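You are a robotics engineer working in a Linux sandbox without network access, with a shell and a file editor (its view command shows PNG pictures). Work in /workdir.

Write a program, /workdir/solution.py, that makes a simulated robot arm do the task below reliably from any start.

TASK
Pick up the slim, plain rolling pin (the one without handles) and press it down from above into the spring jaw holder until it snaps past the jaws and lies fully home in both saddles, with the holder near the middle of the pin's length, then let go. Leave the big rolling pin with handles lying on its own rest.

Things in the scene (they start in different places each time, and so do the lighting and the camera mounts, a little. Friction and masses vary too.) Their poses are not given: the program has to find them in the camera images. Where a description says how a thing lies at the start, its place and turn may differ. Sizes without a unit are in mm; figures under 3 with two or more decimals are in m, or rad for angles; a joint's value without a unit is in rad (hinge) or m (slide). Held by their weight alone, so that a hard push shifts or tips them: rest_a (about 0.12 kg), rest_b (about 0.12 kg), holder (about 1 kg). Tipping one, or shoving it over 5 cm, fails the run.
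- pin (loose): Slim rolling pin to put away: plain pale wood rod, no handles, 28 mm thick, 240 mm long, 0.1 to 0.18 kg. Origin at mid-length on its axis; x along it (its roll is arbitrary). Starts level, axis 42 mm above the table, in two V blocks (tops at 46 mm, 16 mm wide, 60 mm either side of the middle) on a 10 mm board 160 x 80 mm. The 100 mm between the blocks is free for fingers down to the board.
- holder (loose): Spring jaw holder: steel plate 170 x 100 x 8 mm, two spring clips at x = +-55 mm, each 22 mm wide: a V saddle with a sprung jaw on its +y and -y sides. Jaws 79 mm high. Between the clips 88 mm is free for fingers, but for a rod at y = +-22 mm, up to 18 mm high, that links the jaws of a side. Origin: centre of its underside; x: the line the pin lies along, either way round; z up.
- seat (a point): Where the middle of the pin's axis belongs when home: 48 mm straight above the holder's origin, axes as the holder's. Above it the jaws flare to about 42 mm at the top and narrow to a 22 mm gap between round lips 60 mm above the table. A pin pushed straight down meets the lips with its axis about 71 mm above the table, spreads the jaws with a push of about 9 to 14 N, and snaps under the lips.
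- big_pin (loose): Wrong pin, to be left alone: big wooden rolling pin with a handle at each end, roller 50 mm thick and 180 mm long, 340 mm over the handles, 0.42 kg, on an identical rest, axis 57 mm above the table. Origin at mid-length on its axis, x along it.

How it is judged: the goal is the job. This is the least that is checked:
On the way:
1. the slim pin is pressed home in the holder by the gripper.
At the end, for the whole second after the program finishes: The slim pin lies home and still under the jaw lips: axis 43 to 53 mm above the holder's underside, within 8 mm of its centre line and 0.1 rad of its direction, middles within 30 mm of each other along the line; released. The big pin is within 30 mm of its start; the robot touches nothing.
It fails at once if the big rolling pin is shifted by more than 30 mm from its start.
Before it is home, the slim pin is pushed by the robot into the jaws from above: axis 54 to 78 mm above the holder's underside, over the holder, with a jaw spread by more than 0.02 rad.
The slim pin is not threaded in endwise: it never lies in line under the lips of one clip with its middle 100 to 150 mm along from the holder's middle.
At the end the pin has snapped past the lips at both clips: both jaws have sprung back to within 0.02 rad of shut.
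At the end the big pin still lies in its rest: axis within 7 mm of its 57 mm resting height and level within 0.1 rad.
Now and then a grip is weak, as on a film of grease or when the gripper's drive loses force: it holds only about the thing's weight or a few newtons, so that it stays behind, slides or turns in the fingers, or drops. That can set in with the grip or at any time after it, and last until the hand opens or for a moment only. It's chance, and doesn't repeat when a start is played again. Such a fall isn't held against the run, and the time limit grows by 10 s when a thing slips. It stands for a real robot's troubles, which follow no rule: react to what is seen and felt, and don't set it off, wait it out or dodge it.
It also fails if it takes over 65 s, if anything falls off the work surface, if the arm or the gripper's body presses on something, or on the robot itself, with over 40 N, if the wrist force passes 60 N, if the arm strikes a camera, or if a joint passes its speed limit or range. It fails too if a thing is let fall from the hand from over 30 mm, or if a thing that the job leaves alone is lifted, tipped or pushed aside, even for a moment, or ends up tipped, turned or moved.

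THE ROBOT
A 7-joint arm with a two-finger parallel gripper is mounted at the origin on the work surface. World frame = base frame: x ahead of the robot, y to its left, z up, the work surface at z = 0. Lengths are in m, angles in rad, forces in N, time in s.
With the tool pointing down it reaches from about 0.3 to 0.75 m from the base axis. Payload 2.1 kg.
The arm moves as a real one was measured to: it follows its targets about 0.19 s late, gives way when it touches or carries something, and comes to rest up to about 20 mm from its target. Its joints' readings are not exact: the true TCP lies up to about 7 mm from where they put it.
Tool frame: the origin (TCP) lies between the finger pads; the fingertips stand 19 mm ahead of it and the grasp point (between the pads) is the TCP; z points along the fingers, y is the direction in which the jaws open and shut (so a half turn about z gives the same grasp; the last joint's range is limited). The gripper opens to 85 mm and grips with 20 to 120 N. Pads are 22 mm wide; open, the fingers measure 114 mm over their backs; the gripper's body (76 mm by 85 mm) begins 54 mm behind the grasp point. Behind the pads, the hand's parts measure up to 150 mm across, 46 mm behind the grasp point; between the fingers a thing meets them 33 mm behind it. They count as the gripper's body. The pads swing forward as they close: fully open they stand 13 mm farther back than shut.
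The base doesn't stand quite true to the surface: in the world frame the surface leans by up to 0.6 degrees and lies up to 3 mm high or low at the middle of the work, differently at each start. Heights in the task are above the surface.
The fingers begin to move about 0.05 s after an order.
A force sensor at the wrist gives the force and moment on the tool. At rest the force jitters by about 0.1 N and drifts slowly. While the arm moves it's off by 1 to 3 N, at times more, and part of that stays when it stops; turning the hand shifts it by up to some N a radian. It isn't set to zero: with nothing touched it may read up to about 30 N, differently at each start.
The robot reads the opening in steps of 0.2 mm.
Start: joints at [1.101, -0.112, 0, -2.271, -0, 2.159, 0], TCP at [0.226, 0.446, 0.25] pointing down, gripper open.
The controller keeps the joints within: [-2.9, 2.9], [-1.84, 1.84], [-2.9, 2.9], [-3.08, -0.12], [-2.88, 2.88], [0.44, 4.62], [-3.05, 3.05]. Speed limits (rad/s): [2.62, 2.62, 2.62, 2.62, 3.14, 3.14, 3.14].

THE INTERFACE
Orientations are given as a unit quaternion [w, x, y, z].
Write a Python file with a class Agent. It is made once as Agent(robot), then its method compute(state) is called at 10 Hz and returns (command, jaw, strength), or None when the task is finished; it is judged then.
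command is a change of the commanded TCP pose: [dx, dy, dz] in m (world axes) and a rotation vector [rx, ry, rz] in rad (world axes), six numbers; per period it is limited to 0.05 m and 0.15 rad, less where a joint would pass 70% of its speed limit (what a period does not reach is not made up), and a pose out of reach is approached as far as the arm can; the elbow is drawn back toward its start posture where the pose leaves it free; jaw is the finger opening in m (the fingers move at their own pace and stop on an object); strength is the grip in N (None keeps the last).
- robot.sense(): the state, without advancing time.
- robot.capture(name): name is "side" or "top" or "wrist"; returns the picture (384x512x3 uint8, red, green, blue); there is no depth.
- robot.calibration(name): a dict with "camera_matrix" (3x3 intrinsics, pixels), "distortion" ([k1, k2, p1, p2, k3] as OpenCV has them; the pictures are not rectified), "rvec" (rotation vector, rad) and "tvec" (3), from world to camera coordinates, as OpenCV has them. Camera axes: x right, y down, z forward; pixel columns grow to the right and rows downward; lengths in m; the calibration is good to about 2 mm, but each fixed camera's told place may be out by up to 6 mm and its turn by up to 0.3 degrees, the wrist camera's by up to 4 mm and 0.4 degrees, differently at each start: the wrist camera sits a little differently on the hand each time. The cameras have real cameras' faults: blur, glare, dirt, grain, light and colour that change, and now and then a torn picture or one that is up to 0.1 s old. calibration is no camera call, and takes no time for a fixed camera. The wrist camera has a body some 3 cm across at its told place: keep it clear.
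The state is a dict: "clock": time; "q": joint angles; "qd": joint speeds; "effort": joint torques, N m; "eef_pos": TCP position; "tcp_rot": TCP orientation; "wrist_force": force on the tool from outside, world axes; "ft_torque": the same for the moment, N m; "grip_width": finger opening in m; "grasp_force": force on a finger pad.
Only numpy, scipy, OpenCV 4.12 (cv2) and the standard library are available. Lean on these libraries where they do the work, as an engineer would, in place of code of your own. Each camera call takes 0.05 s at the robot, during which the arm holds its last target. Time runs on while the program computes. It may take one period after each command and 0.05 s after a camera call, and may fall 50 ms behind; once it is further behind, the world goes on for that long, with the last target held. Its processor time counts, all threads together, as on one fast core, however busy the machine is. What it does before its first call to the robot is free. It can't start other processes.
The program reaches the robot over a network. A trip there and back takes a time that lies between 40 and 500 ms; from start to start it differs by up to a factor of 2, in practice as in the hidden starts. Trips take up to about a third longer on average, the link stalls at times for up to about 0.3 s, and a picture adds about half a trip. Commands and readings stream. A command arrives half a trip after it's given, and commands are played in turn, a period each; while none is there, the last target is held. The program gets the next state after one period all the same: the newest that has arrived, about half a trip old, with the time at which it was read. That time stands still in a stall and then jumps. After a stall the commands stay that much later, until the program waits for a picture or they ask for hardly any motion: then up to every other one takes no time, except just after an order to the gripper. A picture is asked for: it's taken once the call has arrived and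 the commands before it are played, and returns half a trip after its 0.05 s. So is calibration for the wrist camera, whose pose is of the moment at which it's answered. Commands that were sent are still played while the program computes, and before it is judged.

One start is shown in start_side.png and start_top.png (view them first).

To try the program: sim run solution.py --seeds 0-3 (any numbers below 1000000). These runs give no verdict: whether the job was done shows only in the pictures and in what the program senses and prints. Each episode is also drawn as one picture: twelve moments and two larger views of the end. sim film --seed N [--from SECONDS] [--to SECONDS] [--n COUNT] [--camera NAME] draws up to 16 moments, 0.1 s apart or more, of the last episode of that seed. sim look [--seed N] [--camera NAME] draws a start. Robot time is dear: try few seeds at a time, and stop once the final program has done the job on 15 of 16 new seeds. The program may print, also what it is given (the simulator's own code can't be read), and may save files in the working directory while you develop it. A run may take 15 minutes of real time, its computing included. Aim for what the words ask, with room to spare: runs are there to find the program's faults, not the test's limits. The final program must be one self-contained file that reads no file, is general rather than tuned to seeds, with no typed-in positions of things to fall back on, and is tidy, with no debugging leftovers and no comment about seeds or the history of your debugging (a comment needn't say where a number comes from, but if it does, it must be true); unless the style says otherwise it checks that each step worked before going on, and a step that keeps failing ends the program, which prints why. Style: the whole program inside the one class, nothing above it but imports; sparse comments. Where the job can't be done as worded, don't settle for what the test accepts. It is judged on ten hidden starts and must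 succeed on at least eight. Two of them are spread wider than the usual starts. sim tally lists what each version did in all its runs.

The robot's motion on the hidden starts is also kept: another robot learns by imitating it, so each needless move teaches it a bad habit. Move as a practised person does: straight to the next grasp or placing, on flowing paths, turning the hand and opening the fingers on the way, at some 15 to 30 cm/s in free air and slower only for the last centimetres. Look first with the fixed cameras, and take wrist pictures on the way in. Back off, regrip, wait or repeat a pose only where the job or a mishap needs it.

View /workdir/start_side.png

View /workdir/start_top.png

```bash
cd /workdir; ls -la; sim --help; sim run --help; sim look --help; sim film --help; nproc; python3 -c "import cv2,scipy,numpy;print(cv2.__version__,scipy.__version__,numpy.__version__)"; pip list 2>/dev/null
```

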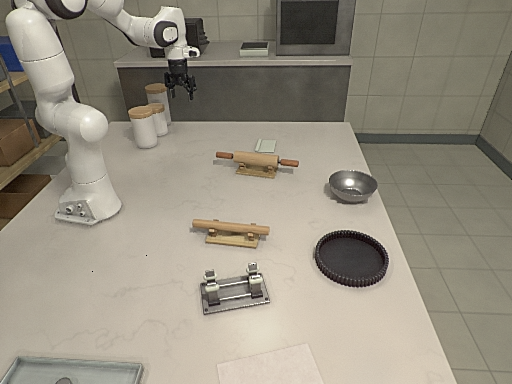

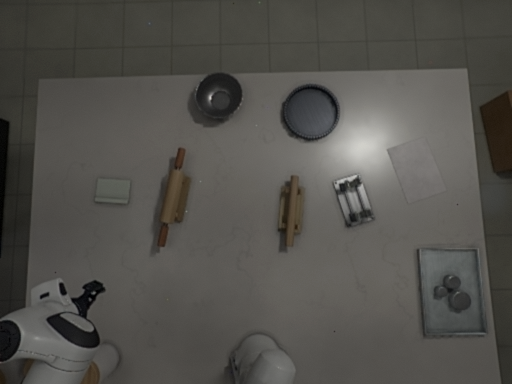

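```text
total 476
drwxr-xr-x  3 agent agent   4096 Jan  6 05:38 .
drwxr-xr-x 23 root  root    4096 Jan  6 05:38 ..
drwxr-xr-x  2 agent agent   4096 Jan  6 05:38 pics
-rw-r--r--  1 agent agent 270224 Jan  1  1970 start_side.png
-rw-r--r--  1 agent agent 201933 Jan  1  1970 start_top.png
usage: sim [-h] {run,look,film,tally} ...

positional arguments:
  {run,look,film,tally}

options:
  -h, --help            show this help message and exit
usage: sim run [-h] [--seeds SEEDS] [--film] program

positional arguments:
  program

options:
  -h, --help     show this help message and exit
  --seeds SEEDS
  --film
usage: sim look [-h] [--seed SEED] [--camera CAMERA]

options:
  -h, --help       show this help message and exit
  --seed SEED
  --camera CAMERA
usage: sim film [-h] [--seed SEED] [--from START] [--to STOP] [--n N]
                [--camera CAMERA]

options:
  -h, --help       show this help message and exit
  --seed SEED
  --from START
  --to STOP
  --n N
  --camera CAMERA
4
4.12.0 1.16.1 2.3.5
```

```bash
cd /workdir; for s in 1 2 3; do sim look --seed $s; done; sim look --seed 1 --camera wrist; ls -la . pics; sim tally
```

```text
picture: /workdir/pics/look_1.png
picture: /workdir/pics/look_2.png
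picture: /workdir/pics/look_3.png
picture: /workdir/pics/look_4.png
.:
total 476
drwxr-xr-x  3 agent agent   4096 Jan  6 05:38 .
drwxr-xr-x 23 root  root    4096 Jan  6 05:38 ..
drwxr-xr-x  2 agent agent   4096 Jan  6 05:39 pics
-rw-r--r--  1 agent agent 270224 Jan  1  1970 start_side.png
-rw-r--r--  1 agent agent 201933 Jan  1  1970 start_top.png

pics:
total 992
drwxr-xr-x 2 agent agent   4096 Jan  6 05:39 .
drwxr-xr-x 3 agent agent   4096 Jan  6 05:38 ..
-rw-r--r-- 1 agent agent 254055 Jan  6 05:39 look_1.png
-rw-r--r-- 1 agent agent 260344 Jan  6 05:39 look_2.png
-rw-r--r-- 1 agent agent 280837 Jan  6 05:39 look_3.png
-rw-r--r-- 1 agent agent 202605 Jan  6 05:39 look_4.png
no runs yet
```

View /workdir/pics/look_1.png

View /workdir/pics/look_2.png

View /workdir/pics/look_3.png

View /workdir/pics/look_4.png

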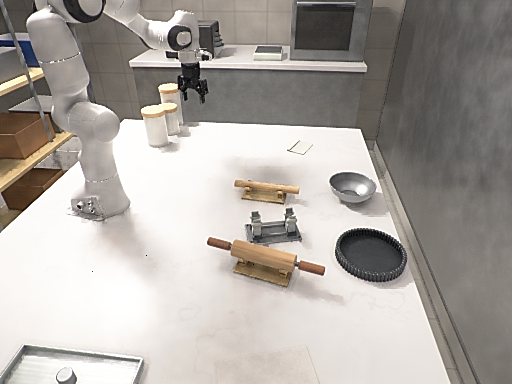

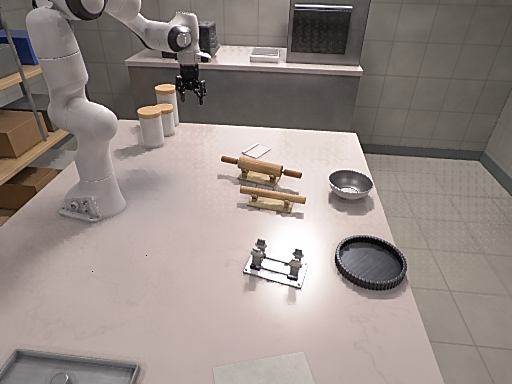

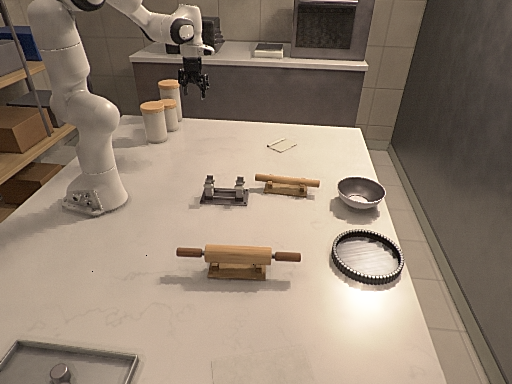

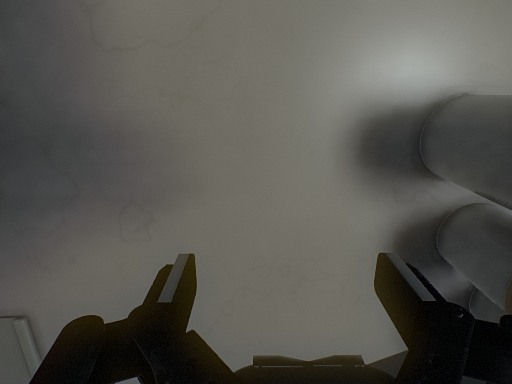

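```bash
mkdir -p /workdir/data /workdir/dev; cd /workdir; cat > dev/probe.py <<'E'
import numpy as np, pickle, time, os
class Agent:
    def __init__(s, robot):
        s.r=robot
    def compute(s, st):
        r=s.r; d={'st':st}
        print(st)
        for n in ['side','top','wrist']:
            t=r.sense()['clock']
            d[n]=[r.capture(n) for _ in range(2)]
            t1=r.sense()['clock']
            d[n+'_cal']=r.calibration(n)
            print(n,t,t1,r.sense()['clock'],d[n+'_cal'])
        k=len([f for f in os.listdir('/workdir/data') if f.startswith('p_')])
        pickle.dump(d,open('/workdir/data/p_%d_%d.pkl'%(k,os.getpid()),'wb'))
        return None
E
time sim run dev/probe.py --seeds 0-1; ls data pics
```

```text
seed 0: ran (2.89 s)
  peaks (forces smoothed over 0.04 s; joint_speed as a share of its limit): {'wrist_N': 0.03, 'joint_speed': 0.0}
  printed:
    {'clock': 0.0, 'q': array([ 1.10097468e+00, -1.04482408e-01,  3.88816024e-05, -2.27009712e+00,
           -2.04983483e-05,  2.15922612e+00,  4.75352013e-05]), 'qd': array([-0.00116944, -0.00048049, -0.00117804, -0.00044527,  0.00049735,
            0.00173069,  0.00039211]), 'effort': array([ -0.07584772, -27.94792624,  -0.19052669,  23.34680518,
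             0.65791761,   2.55002613,  -0.04437151]), 'eef_pos': array([0.2262138 , 0.4455637 , 0.24707706]), 'tcp_rot': array([ 0.00168004,  0.85226468,  0.52310106, -0.00271682]), 'wrist_force': array([  3.37461529,   6.20993956, -10.38403764]), 'ft_torque': array([ 0.1471928 , -0.19551109, -0.07017566]), 'grasp_force': 0.0, 'grip_width': 0.08541}
    side 0.0 0.425 0.425 {'camera_matrix': array([[344.504,   0.   , 251.3  ],
           [  0.   , 344.448, 195.58 ],
           [  0.   ,   0.   ,   1.   ]]), 'distortion': array([-0.04981,  0.05189, -0.00034,  0.00079, -0.01515]), 'rvec': array([ 2.18100776,  0.07852432, -0.05717088]), 'tvec': array([-0.52877335,  0.03376807,  1.23219939])}
    top 0.425 0.9167 0.9167 {'camera_matrix': array([[348.82133333,   0.        , 255.5       ],
           [  0.        , 348.82133333, 191.5       ],
           [  0.        ,   0.        ,   1.        ]]), 'distortion': array([-0.05,  0.06,  0.  ,  0.  ,  0.  ]), 'rvec': array([ 2.16023341, -2.13737317,  0.13808128]), 'tvec': array([-0.00700919,  0.5343717 ,  1.15095976])}
    wrist 0.9167 1.4 1.5333 {'camera_matrix': array([[314.776,   0.   , 253.988],
           [  0.   , 314.296, 188.924],
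           [  0.   ,   0.   ,   1.   ]]), 'distortion': array([-0.05395,  0.05936, -0.00029,  0.0005 , -0.01968]), 'rvec': array([-0.70451283, -2.94966327, -0.47011994]), 'tvec': array([ 0.01863212, -0.51308573,  0.22264182])}
seed 1: ran (2.48 s)
  peaks (forces smoothed over 0.04 s; joint_speed as a share of its limit): {'wrist_N': 0.04, 'joint_speed': 0.0}
  printed:
    {'clock': 0.0, 'q': array([ 1.10100550e+00, -1.04426647e-01,  5.76536145e-06, -2.27012424e+00,
           -1.30849684e-05,  2.15931077e+00, -1.26662498e-05]), 'qd': array([-1.06518429e-03, -1.70387789e-05,  1.22389510e-03,  6.44003270e-04,
            6.96106643e-04,  9.47544154e-04,  6.40468647e-04]), 'effort': array([ -0.20352835, -27.7108515 ,  -0.33030206,  23.43606132,
             0.66524474,   2.57144103,  -0.04464377]), 'eef_pos': array([0.22621621, 0.44556954, 0.24704428]), 'tcp_rot': array([ 0.0016754 ,  0.85225057,  0.52312405, -0.00271862]), 'wrist_force': array([ 0.84849132, -6.11695146, -2.68297534]), 'ft_torque': array([-0.06389317,  0.02060515, -0.07709472]), 'grasp_force': 0.0, 'grip_width': 0.08541}
    side 0.0 0.3167 0.3167 {'camera_matrix': array([[344.504,   0.   , 251.3  ],
           [  0.   , 344.448, 195.58 ],
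           [  0.   ,   0.   ,   1.   ]]), 'distortion': array([-0.04981,  0.05189, -0.00034,  0.00079, -0.01515]), 'rvec': array([ 2.16888968,  0.11535048, -0.08153567]), 'tvec': array([-0.51289528,  0.03593011,  1.24743311])}
    top 0.3167 0.6833 0.6833 {'camera_matrix': array([[348.82133333,   0.        , 255.5       ],
           [  0.        , 348.82133333, 191.5       ],
           [  0.        ,   0.        ,   1.        ]]), 'distortion': array([-0.05,  0.06,  0.  ,  0.  ,  0.  ]), 'rvec': array([ 2.1830833 , -2.14803729,  0.16939644]), 'tvec': array([-0.01872215,  0.53630125,  1.13234378])}
    wrist 0.6833 1.05 1.1333 {'camera_matrix': array([[314.776,   0.   , 253.988],
           [  0.   , 314.296, 188.924],
           [  0.   ,   0.   ,   1.   ]]), 'distortion': array([-0.05395,  0.05936, -0.00029,  0.0005 , -0.01968]), 'rvec': array([-0.70449947, -2.94967562, -0.47009004]), 'tvec': array([ 0.01863381, -0.5130812 ,  0.22264517])}
2 run
data:
p_0_1118.pkl
p_1_1117.pkl

pics:
look_1.png
look_2.png
look_3.png
look_4.png

real	0m6.208s
user	0m0.028s
sys	0m0.004s
```

```bash
cd /workdir; cat > dev/u.py <<'E'
import numpy as np, cv2, pickle, glob
from scipy.spatial.transform import Rotation as R
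def load(f): return pickle.load(open(f,'rb'))
def save(f,im): cv2.imwrite(f,im[...,::-1])
def pose(c):
    Rm=R.from_rotvec(c['rvec']).as_matrix(); return Rm.T, -Rm.T@c['tvec']
E
cd dev; python3 -c "
from u import *
np.set_printoptions(precision=4,suppress=True)
ims=[]
for f in sorted(glob.glob('../data/p_*')):
    d=load(f)
    for n in ['side','top','wrist']: print(n,*pose(d[n+'_cal']),sep='\n')
    Rt=R.from_quat(d['st']['tcp_rot'],scalar_first=True).as_matrix()
    Rc,pc=pose(d['wrist_cal']); print('in tool',Rt.T@Rc,Rt.T@(pc-d['st']['eef_pos']))
    ims.append(np.hstack([cv2.resize(d['side'][0][130:330,150:400],None,fx=3,fy=3,interpolation=cv2.INTER_CUBIC),cv2.resize(d['top'][0][100:300,140:390],None,fx=3,fy=3,interpolation=cv2.INTER_CUBIC)]))
save('../pics/a.png',np.vstack(ims))
"
```

View /workdir/pics/a.png

```text
side
[[ 0.9934  0.0521 -0.1024]
 [ 0.1139 -0.5624  0.819 ]
 [-0.0149 -0.8252 -0.5647]]
[ 0.6353 -0.943   0.7264]
top
[[ 0.0144 -0.9913  0.1304]
 [-0.9995 -0.0178 -0.0244]
 [ 0.0266 -0.13   -0.9912]]
[0.3842 0.0185 1.1926]
wrist
[[-0.8921  0.4296  0.1401]
 [ 0.4518  0.8479  0.2774]
 [ 0.0004  0.3108 -0.9505]]
[0.2058 0.3648 0.3711]
in tool [[-0.0009  0.9485  0.3168]
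 [-1.     -0.0008 -0.0007]
 [-0.0004 -0.3168  0.9485]] [-0.082   0.0184 -0.1235]
side
[[ 0.9969  0.0352 -0.0706]
 [ 0.078  -0.5728  0.816 ]
 [-0.0118 -0.819  -0.5737]]
[ 0.613  -0.9449  0.7284]
top
[[ 0.011  -0.9909  0.1341]
 [-0.9999 -0.0102  0.0069]
 [-0.0055 -0.1342 -0.9909]]
[ 0.3752 -0.0096  1.2122]
wrist
[[-0.8921  0.4296  0.1401]
 [ 0.4519  0.8479  0.2774]
 [ 0.0004  0.3108 -0.9505]]
[0.2058 0.3648 0.3711]
in tool [[-0.001   0.9485  0.3168]
 [-1.     -0.0008 -0.0007]
 [-0.0004 -0.3168  0.9485]] [-0.082   0.0184 -0.1235]
```

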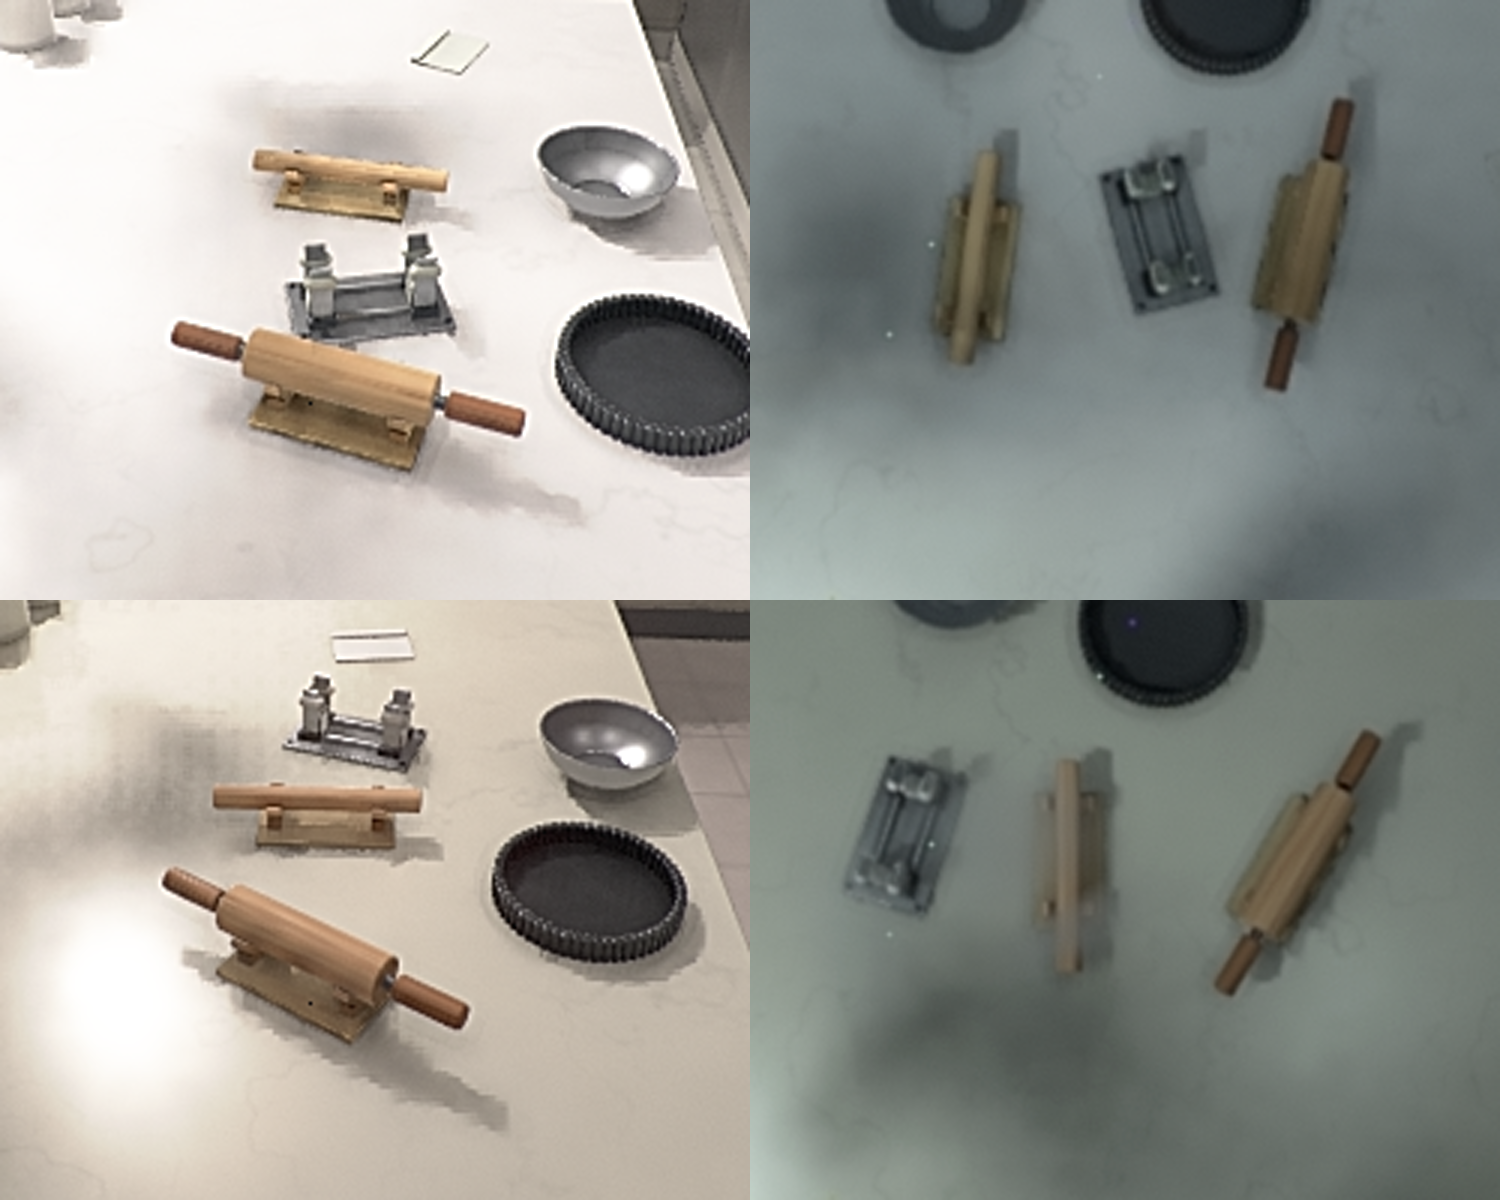

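```bash
cd /workdir; cat > dev/probe2.py <<'E'
import numpy as np, pickle, os, hashlib
class Agent:
    def __init__(s, robot):
        s.r=robot
    def compute(s, st):
        r=s.r; d={'st':st}
        for n in ['side','top']:
            d[n]=[r.capture(n)]
            d[n+'_cal']=r.calibration(n)
        k=hashlib.md5(d['top_cal']['tvec'].tobytes()).hexdigest()[:5]
        print(k, r.sense()['clock'])
        pickle.dump(d,open('/workdir/data/p_%s.pkl'%k,'wb'))
        return None
E
sim run dev/probe2.py --seeds 2-15 | grep -v peaks | paste - - - ; cd dev; python3 -c "
from u import *
ims=[];ims2=[]
for f in sorted(glob.glob('../data/p_*')):
    d=load(f); ims.append(d['top'][0]); ims2.append(d['side'][0]); print(f)
save('../pics/a.png',np.vstack([np.hstack(ims[i:i+4]) for i in range(0,16,4)]))
save('../pics/b.png',np.vstack([np.hstack(ims2[i:i+4]) for i in range(0,16,4)]))
"
```

View /workdir/pics/a.png

View /workdir/pics/b.png

```text
seed 2: ran (1.82 s)	  printed:	    f5006 0.4583
seed 3: ran (1.65 s)	  printed:	    ba9e5 0.3083
seed 4: ran (1.68 s)	  printed:	    fb7a1 0.3417
seed 5: ran (1.8 s)	  printed:	    fcf1d 0.4333
seed 6: ran (1.82 s)	  printed:	    f4abb 0.45
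seed 7: ran (1.67 s)	  printed:	    78b43 0.3333
seed 8: ran (1.77 s)	  printed:	    93e19 0.4083
seed 9: ran (1.74 s)	  printed:	    c8c1c 0.3833
seed 10: ran (1.67 s)	  printed:	    89f3a 0.3333
seed 11: ran (1.85 s)	  printed:	    4f048 0.475
seed 12: ran (1.68 s)	  printed:	    06318 0.3417
seed 13: ran (1.72 s)	  printed:	    ea0e6 0.3667
seed 14: ran (1.87 s)	  printed:	    4f7bb 0.4917
seed 15: ran (1.69 s)	  printed:	    f6de4 0.3417
14 run		
../data/p_06318.pkl
../data/p_0_1118.pkl
../data/p_1_1117.pkl
../data/p_4f048.pkl
../data/p_4f7bb.pkl
../data/p_78b43.pkl
../data/p_89f3a.pkl
../data/p_93e19.pkl
../data/p_ba9e5.pkl
../data/p_c8c1c.pkl
../data/p_ea0e6.pkl
../data/p_f4abb.pkl
../data/p_f5006.pkl
../data/p_f6de4.pkl
../data/p_fb7a1.pkl
../data/p_fcf1d.pkl
```

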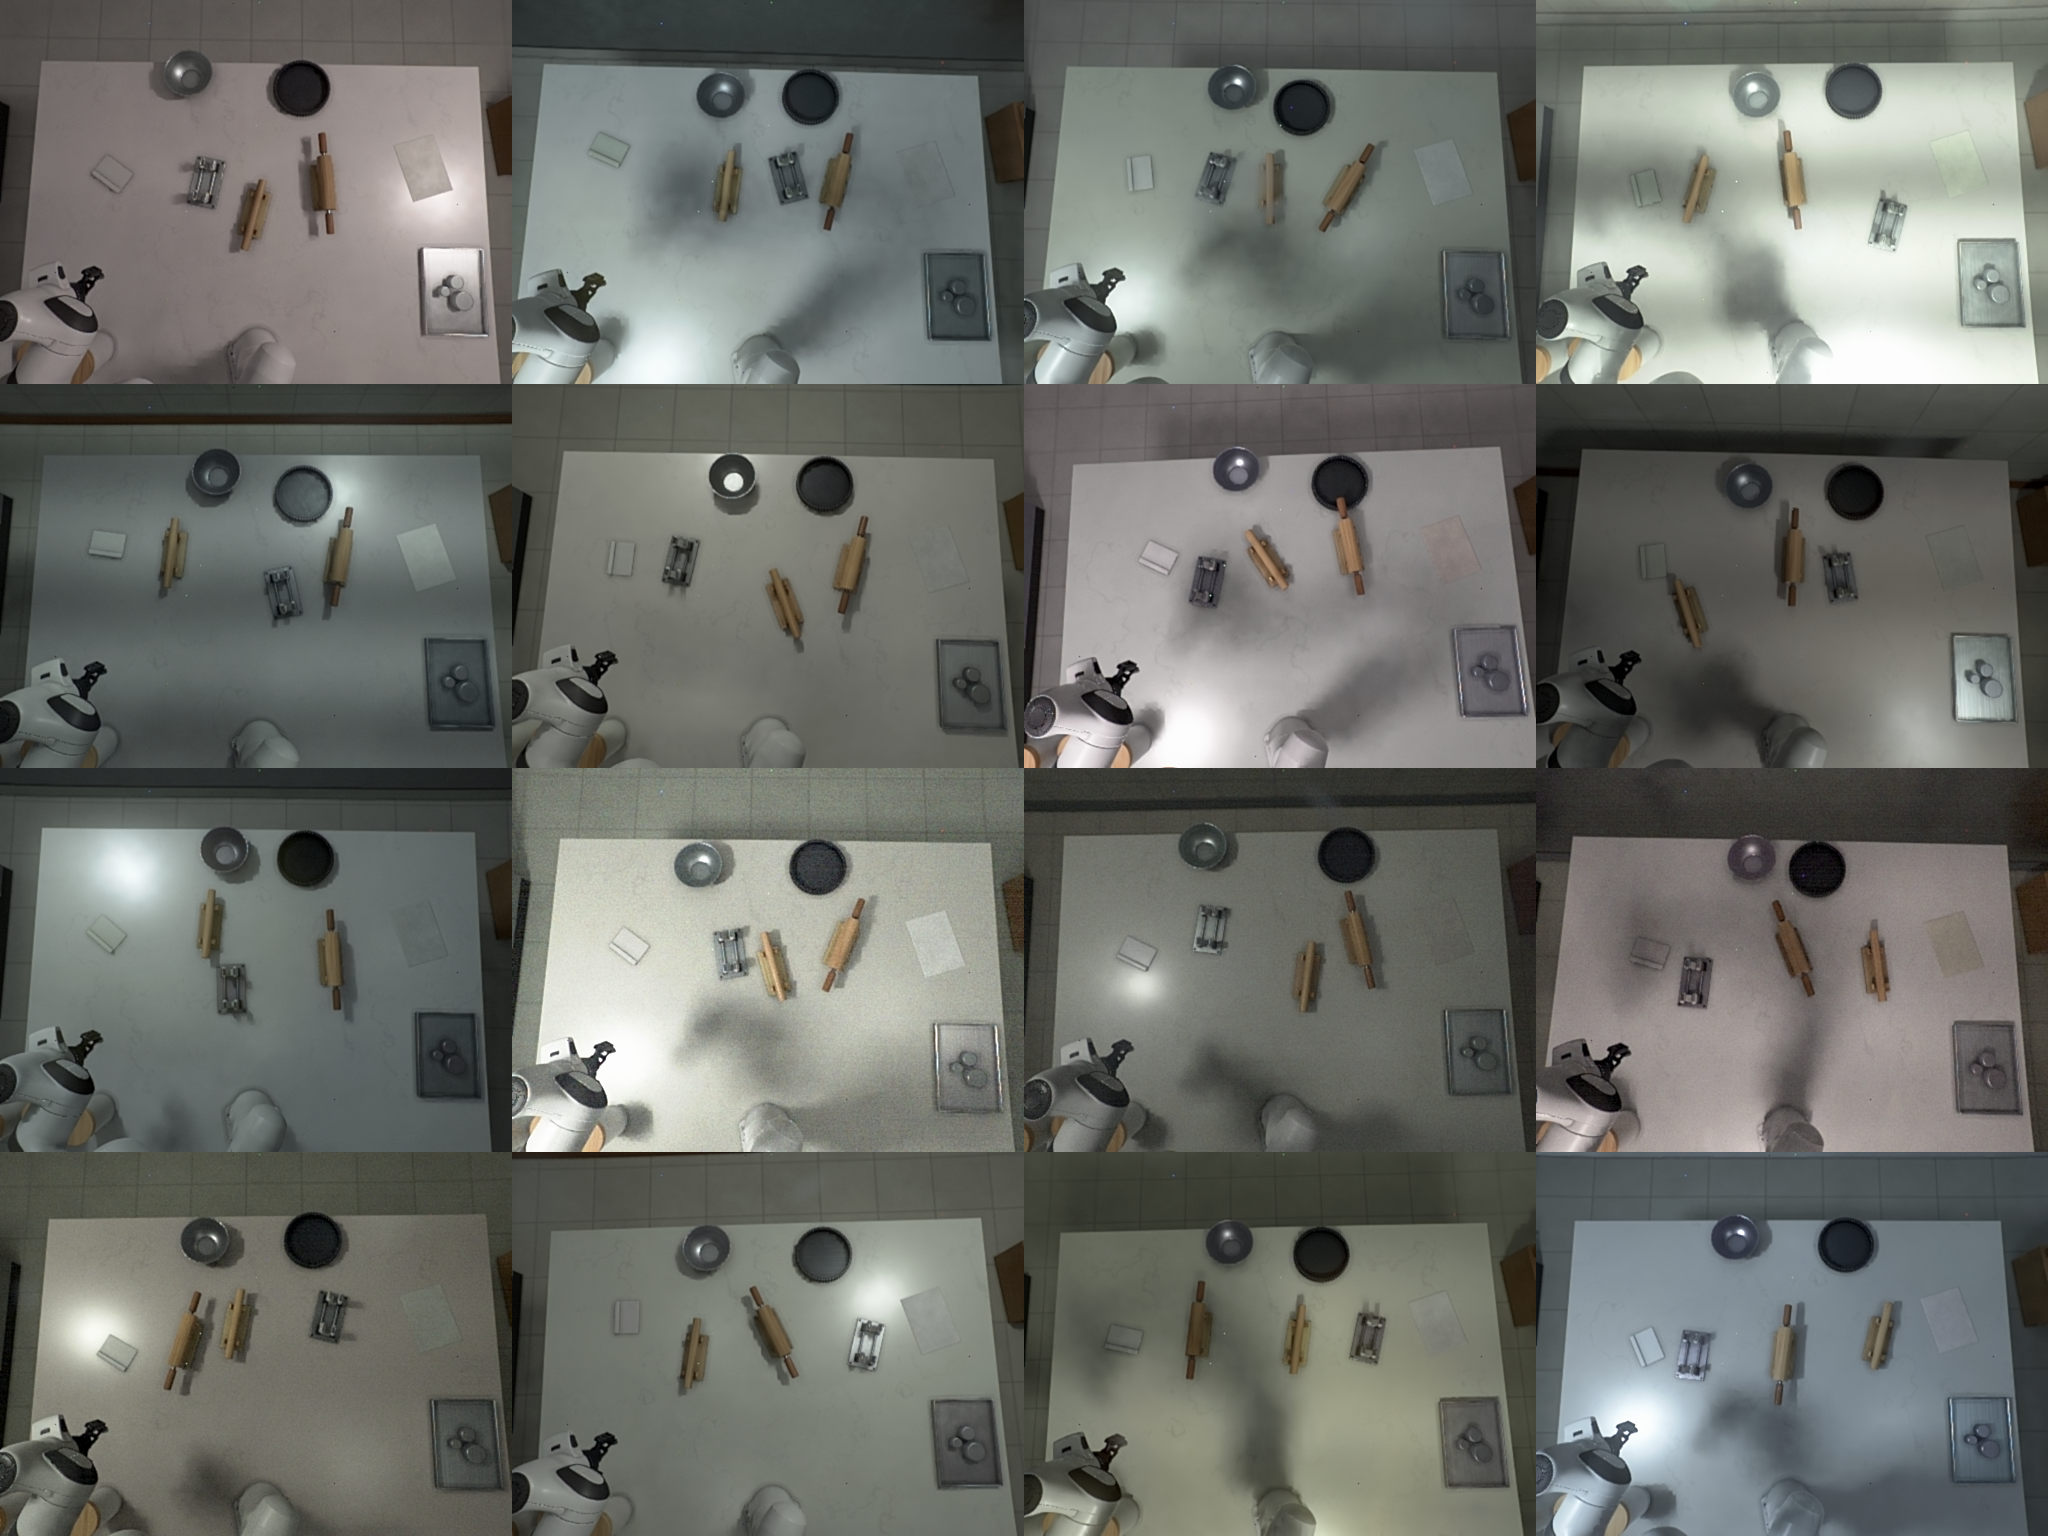

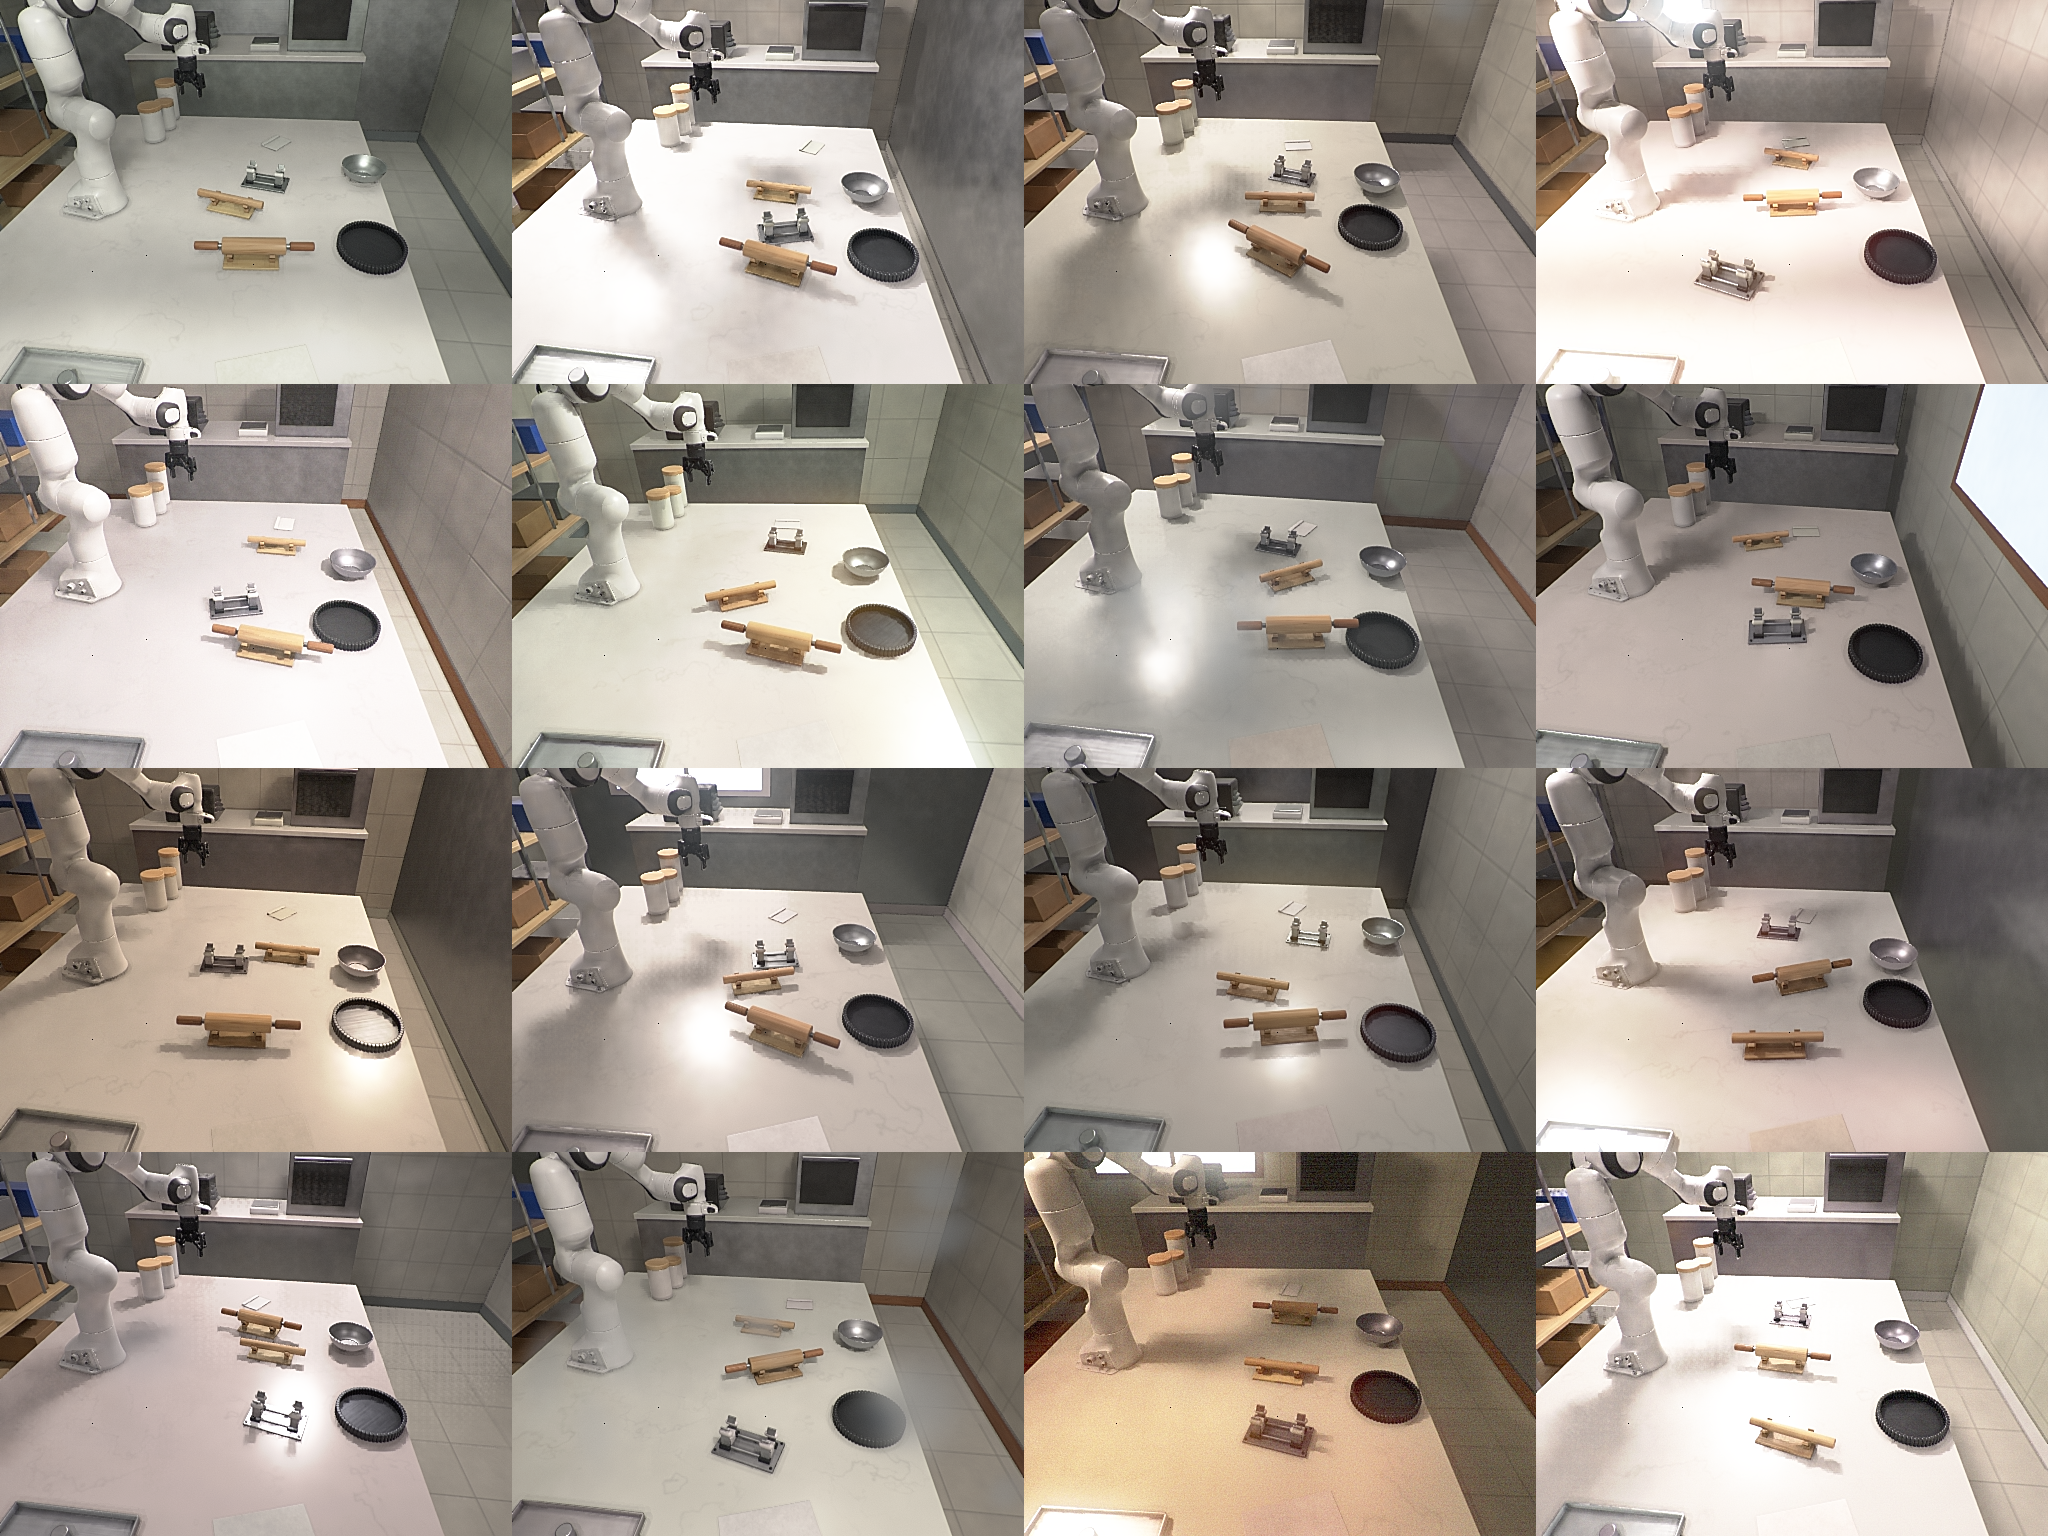

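```bash
cd /workdir/dev; cat >> u.py <<'E'
def back(c,px,z):
    n=cv2.undistortPoints(np.array(px,float).reshape(-1,1,2),c['camera_matrix'],c['distortion']).reshape(-1,2)
    Rc,p=pose(c); d=np.c_[n,np.ones(len(n))]@Rc.T
    return p+d*((z-p[2])/d[:,2])[:,None]
def proj(c,P): return cv2.projectPoints(np.array(P,float).reshape(-1,3),c['rvec'],c['tvec'],c['camera_matrix'],c['distortion'])[0].reshape(-1,2)
E
python3 -c "
from u import *
d=load('../data/p_1_1117.pkl')
f=lambda x,y:((x-750+.5)/3+140-.5,(y-600+.5)/3+100-.5)
print(back(d['top_cal'],[f(1069,760),f(1068,972)],.042))
P=back(d['top_cal'],[f(888,756),f(968,770),f(926,916),f(843,894)],.008);print(P,P.mean(0),(P[0]+P[1]-P[2]-P[3]))
"
cat > probe3.py <<'E'
import numpy as np, pickle
from scipy.spatial.transform import Rotation as R
class Agent:
    def __init__(s, robot):
        s.r=robot; s.g=s.run(); s.log=[]; s.pics=[]; s.jaw=0.085
    def compute(s, st):
        s.st=st
        c=next(s.g,None)
        if c is None:
            pickle.dump((s.log,s.pics),open('/workdir/data/m0.pkl','wb')); return None
        s.p=s.p+c[:3]; s.R=R.from_rotvec(c[3:])*s.R
        s.log.append(dict(st,cp=s.p.copy(),cq=s.R.as_quat(scalar_first=True)))
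        return c,s.jaw,60
    def mv(s,p,yaw,T,hold):
        Rg=R.from_euler('z',yaw)*R.from_euler('x',np.pi)
        dp=np.array(p)-s.p; dr=(Rg*s.R.inv()).as_rotvec(); n=int(T*10)
        u=np.linspace(0,1,n+1); u=u*u*(3-2*u)
        for k in np.diff(u): yield np.r_[dp,dr]*k
        for _ in range(hold): yield np.zeros(6)
    def pic(s,names=('wrist',)):
        for n in names:
            a=s.r.sense(); im=s.r.capture(n); b=s.r.sense()
            s.pics.append(dict(name=n,im=im,a=a,b=b,cal=s.r.calibration(n)))
    def run(s):
        s.p=s.st['eef_pos'].copy(); s.R=R.from_quat(s.st['tcp_rot'],scalar_first=True)
        s.pic(('wrist','top','side'))
        P=PIN; H=HOL
        yield from s.mv([H[0],H[1],.22],H[2],2,8); s.pic()
        yield from s.mv([H[0],H[1],.12],H[2],1,8); s.pic()
        yield from s.mv([H[0],H[1]+.05,.12],H[2]+.8,1,8); s.pic()
        yield from s.mv([P[0],P[1],.20],P[2],1.5,8); s.pic()
        yield from s.mv([P[0],P[1],.12],P[2],1,8); s.pic()
        for ax in (1,0,2):
            for sg in (1,-1):
                for _ in range(12):
                    c=np.zeros(6); c[ax]=sg*.001; yield c
                for _ in range(4): yield np.zeros(6)
        s.jaw=0.0
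        for _ in range(12): yield np.zeros(6)
        s.pic()
E
```

```text
[[0.66689166 0.0327797  0.042     ]
 [0.42467043 0.03033633 0.042     ]]
[[0.67841319 0.2484507  0.008     ]
 [0.66221879 0.15301271 0.008     ]
 [0.48885063 0.19691319 0.008     ]
 [0.513452   0.29467669 0.008     ]] [0.58573365 0.22326332 0.008     ] [ 0.33832935 -0.09012647  0.        ]
```

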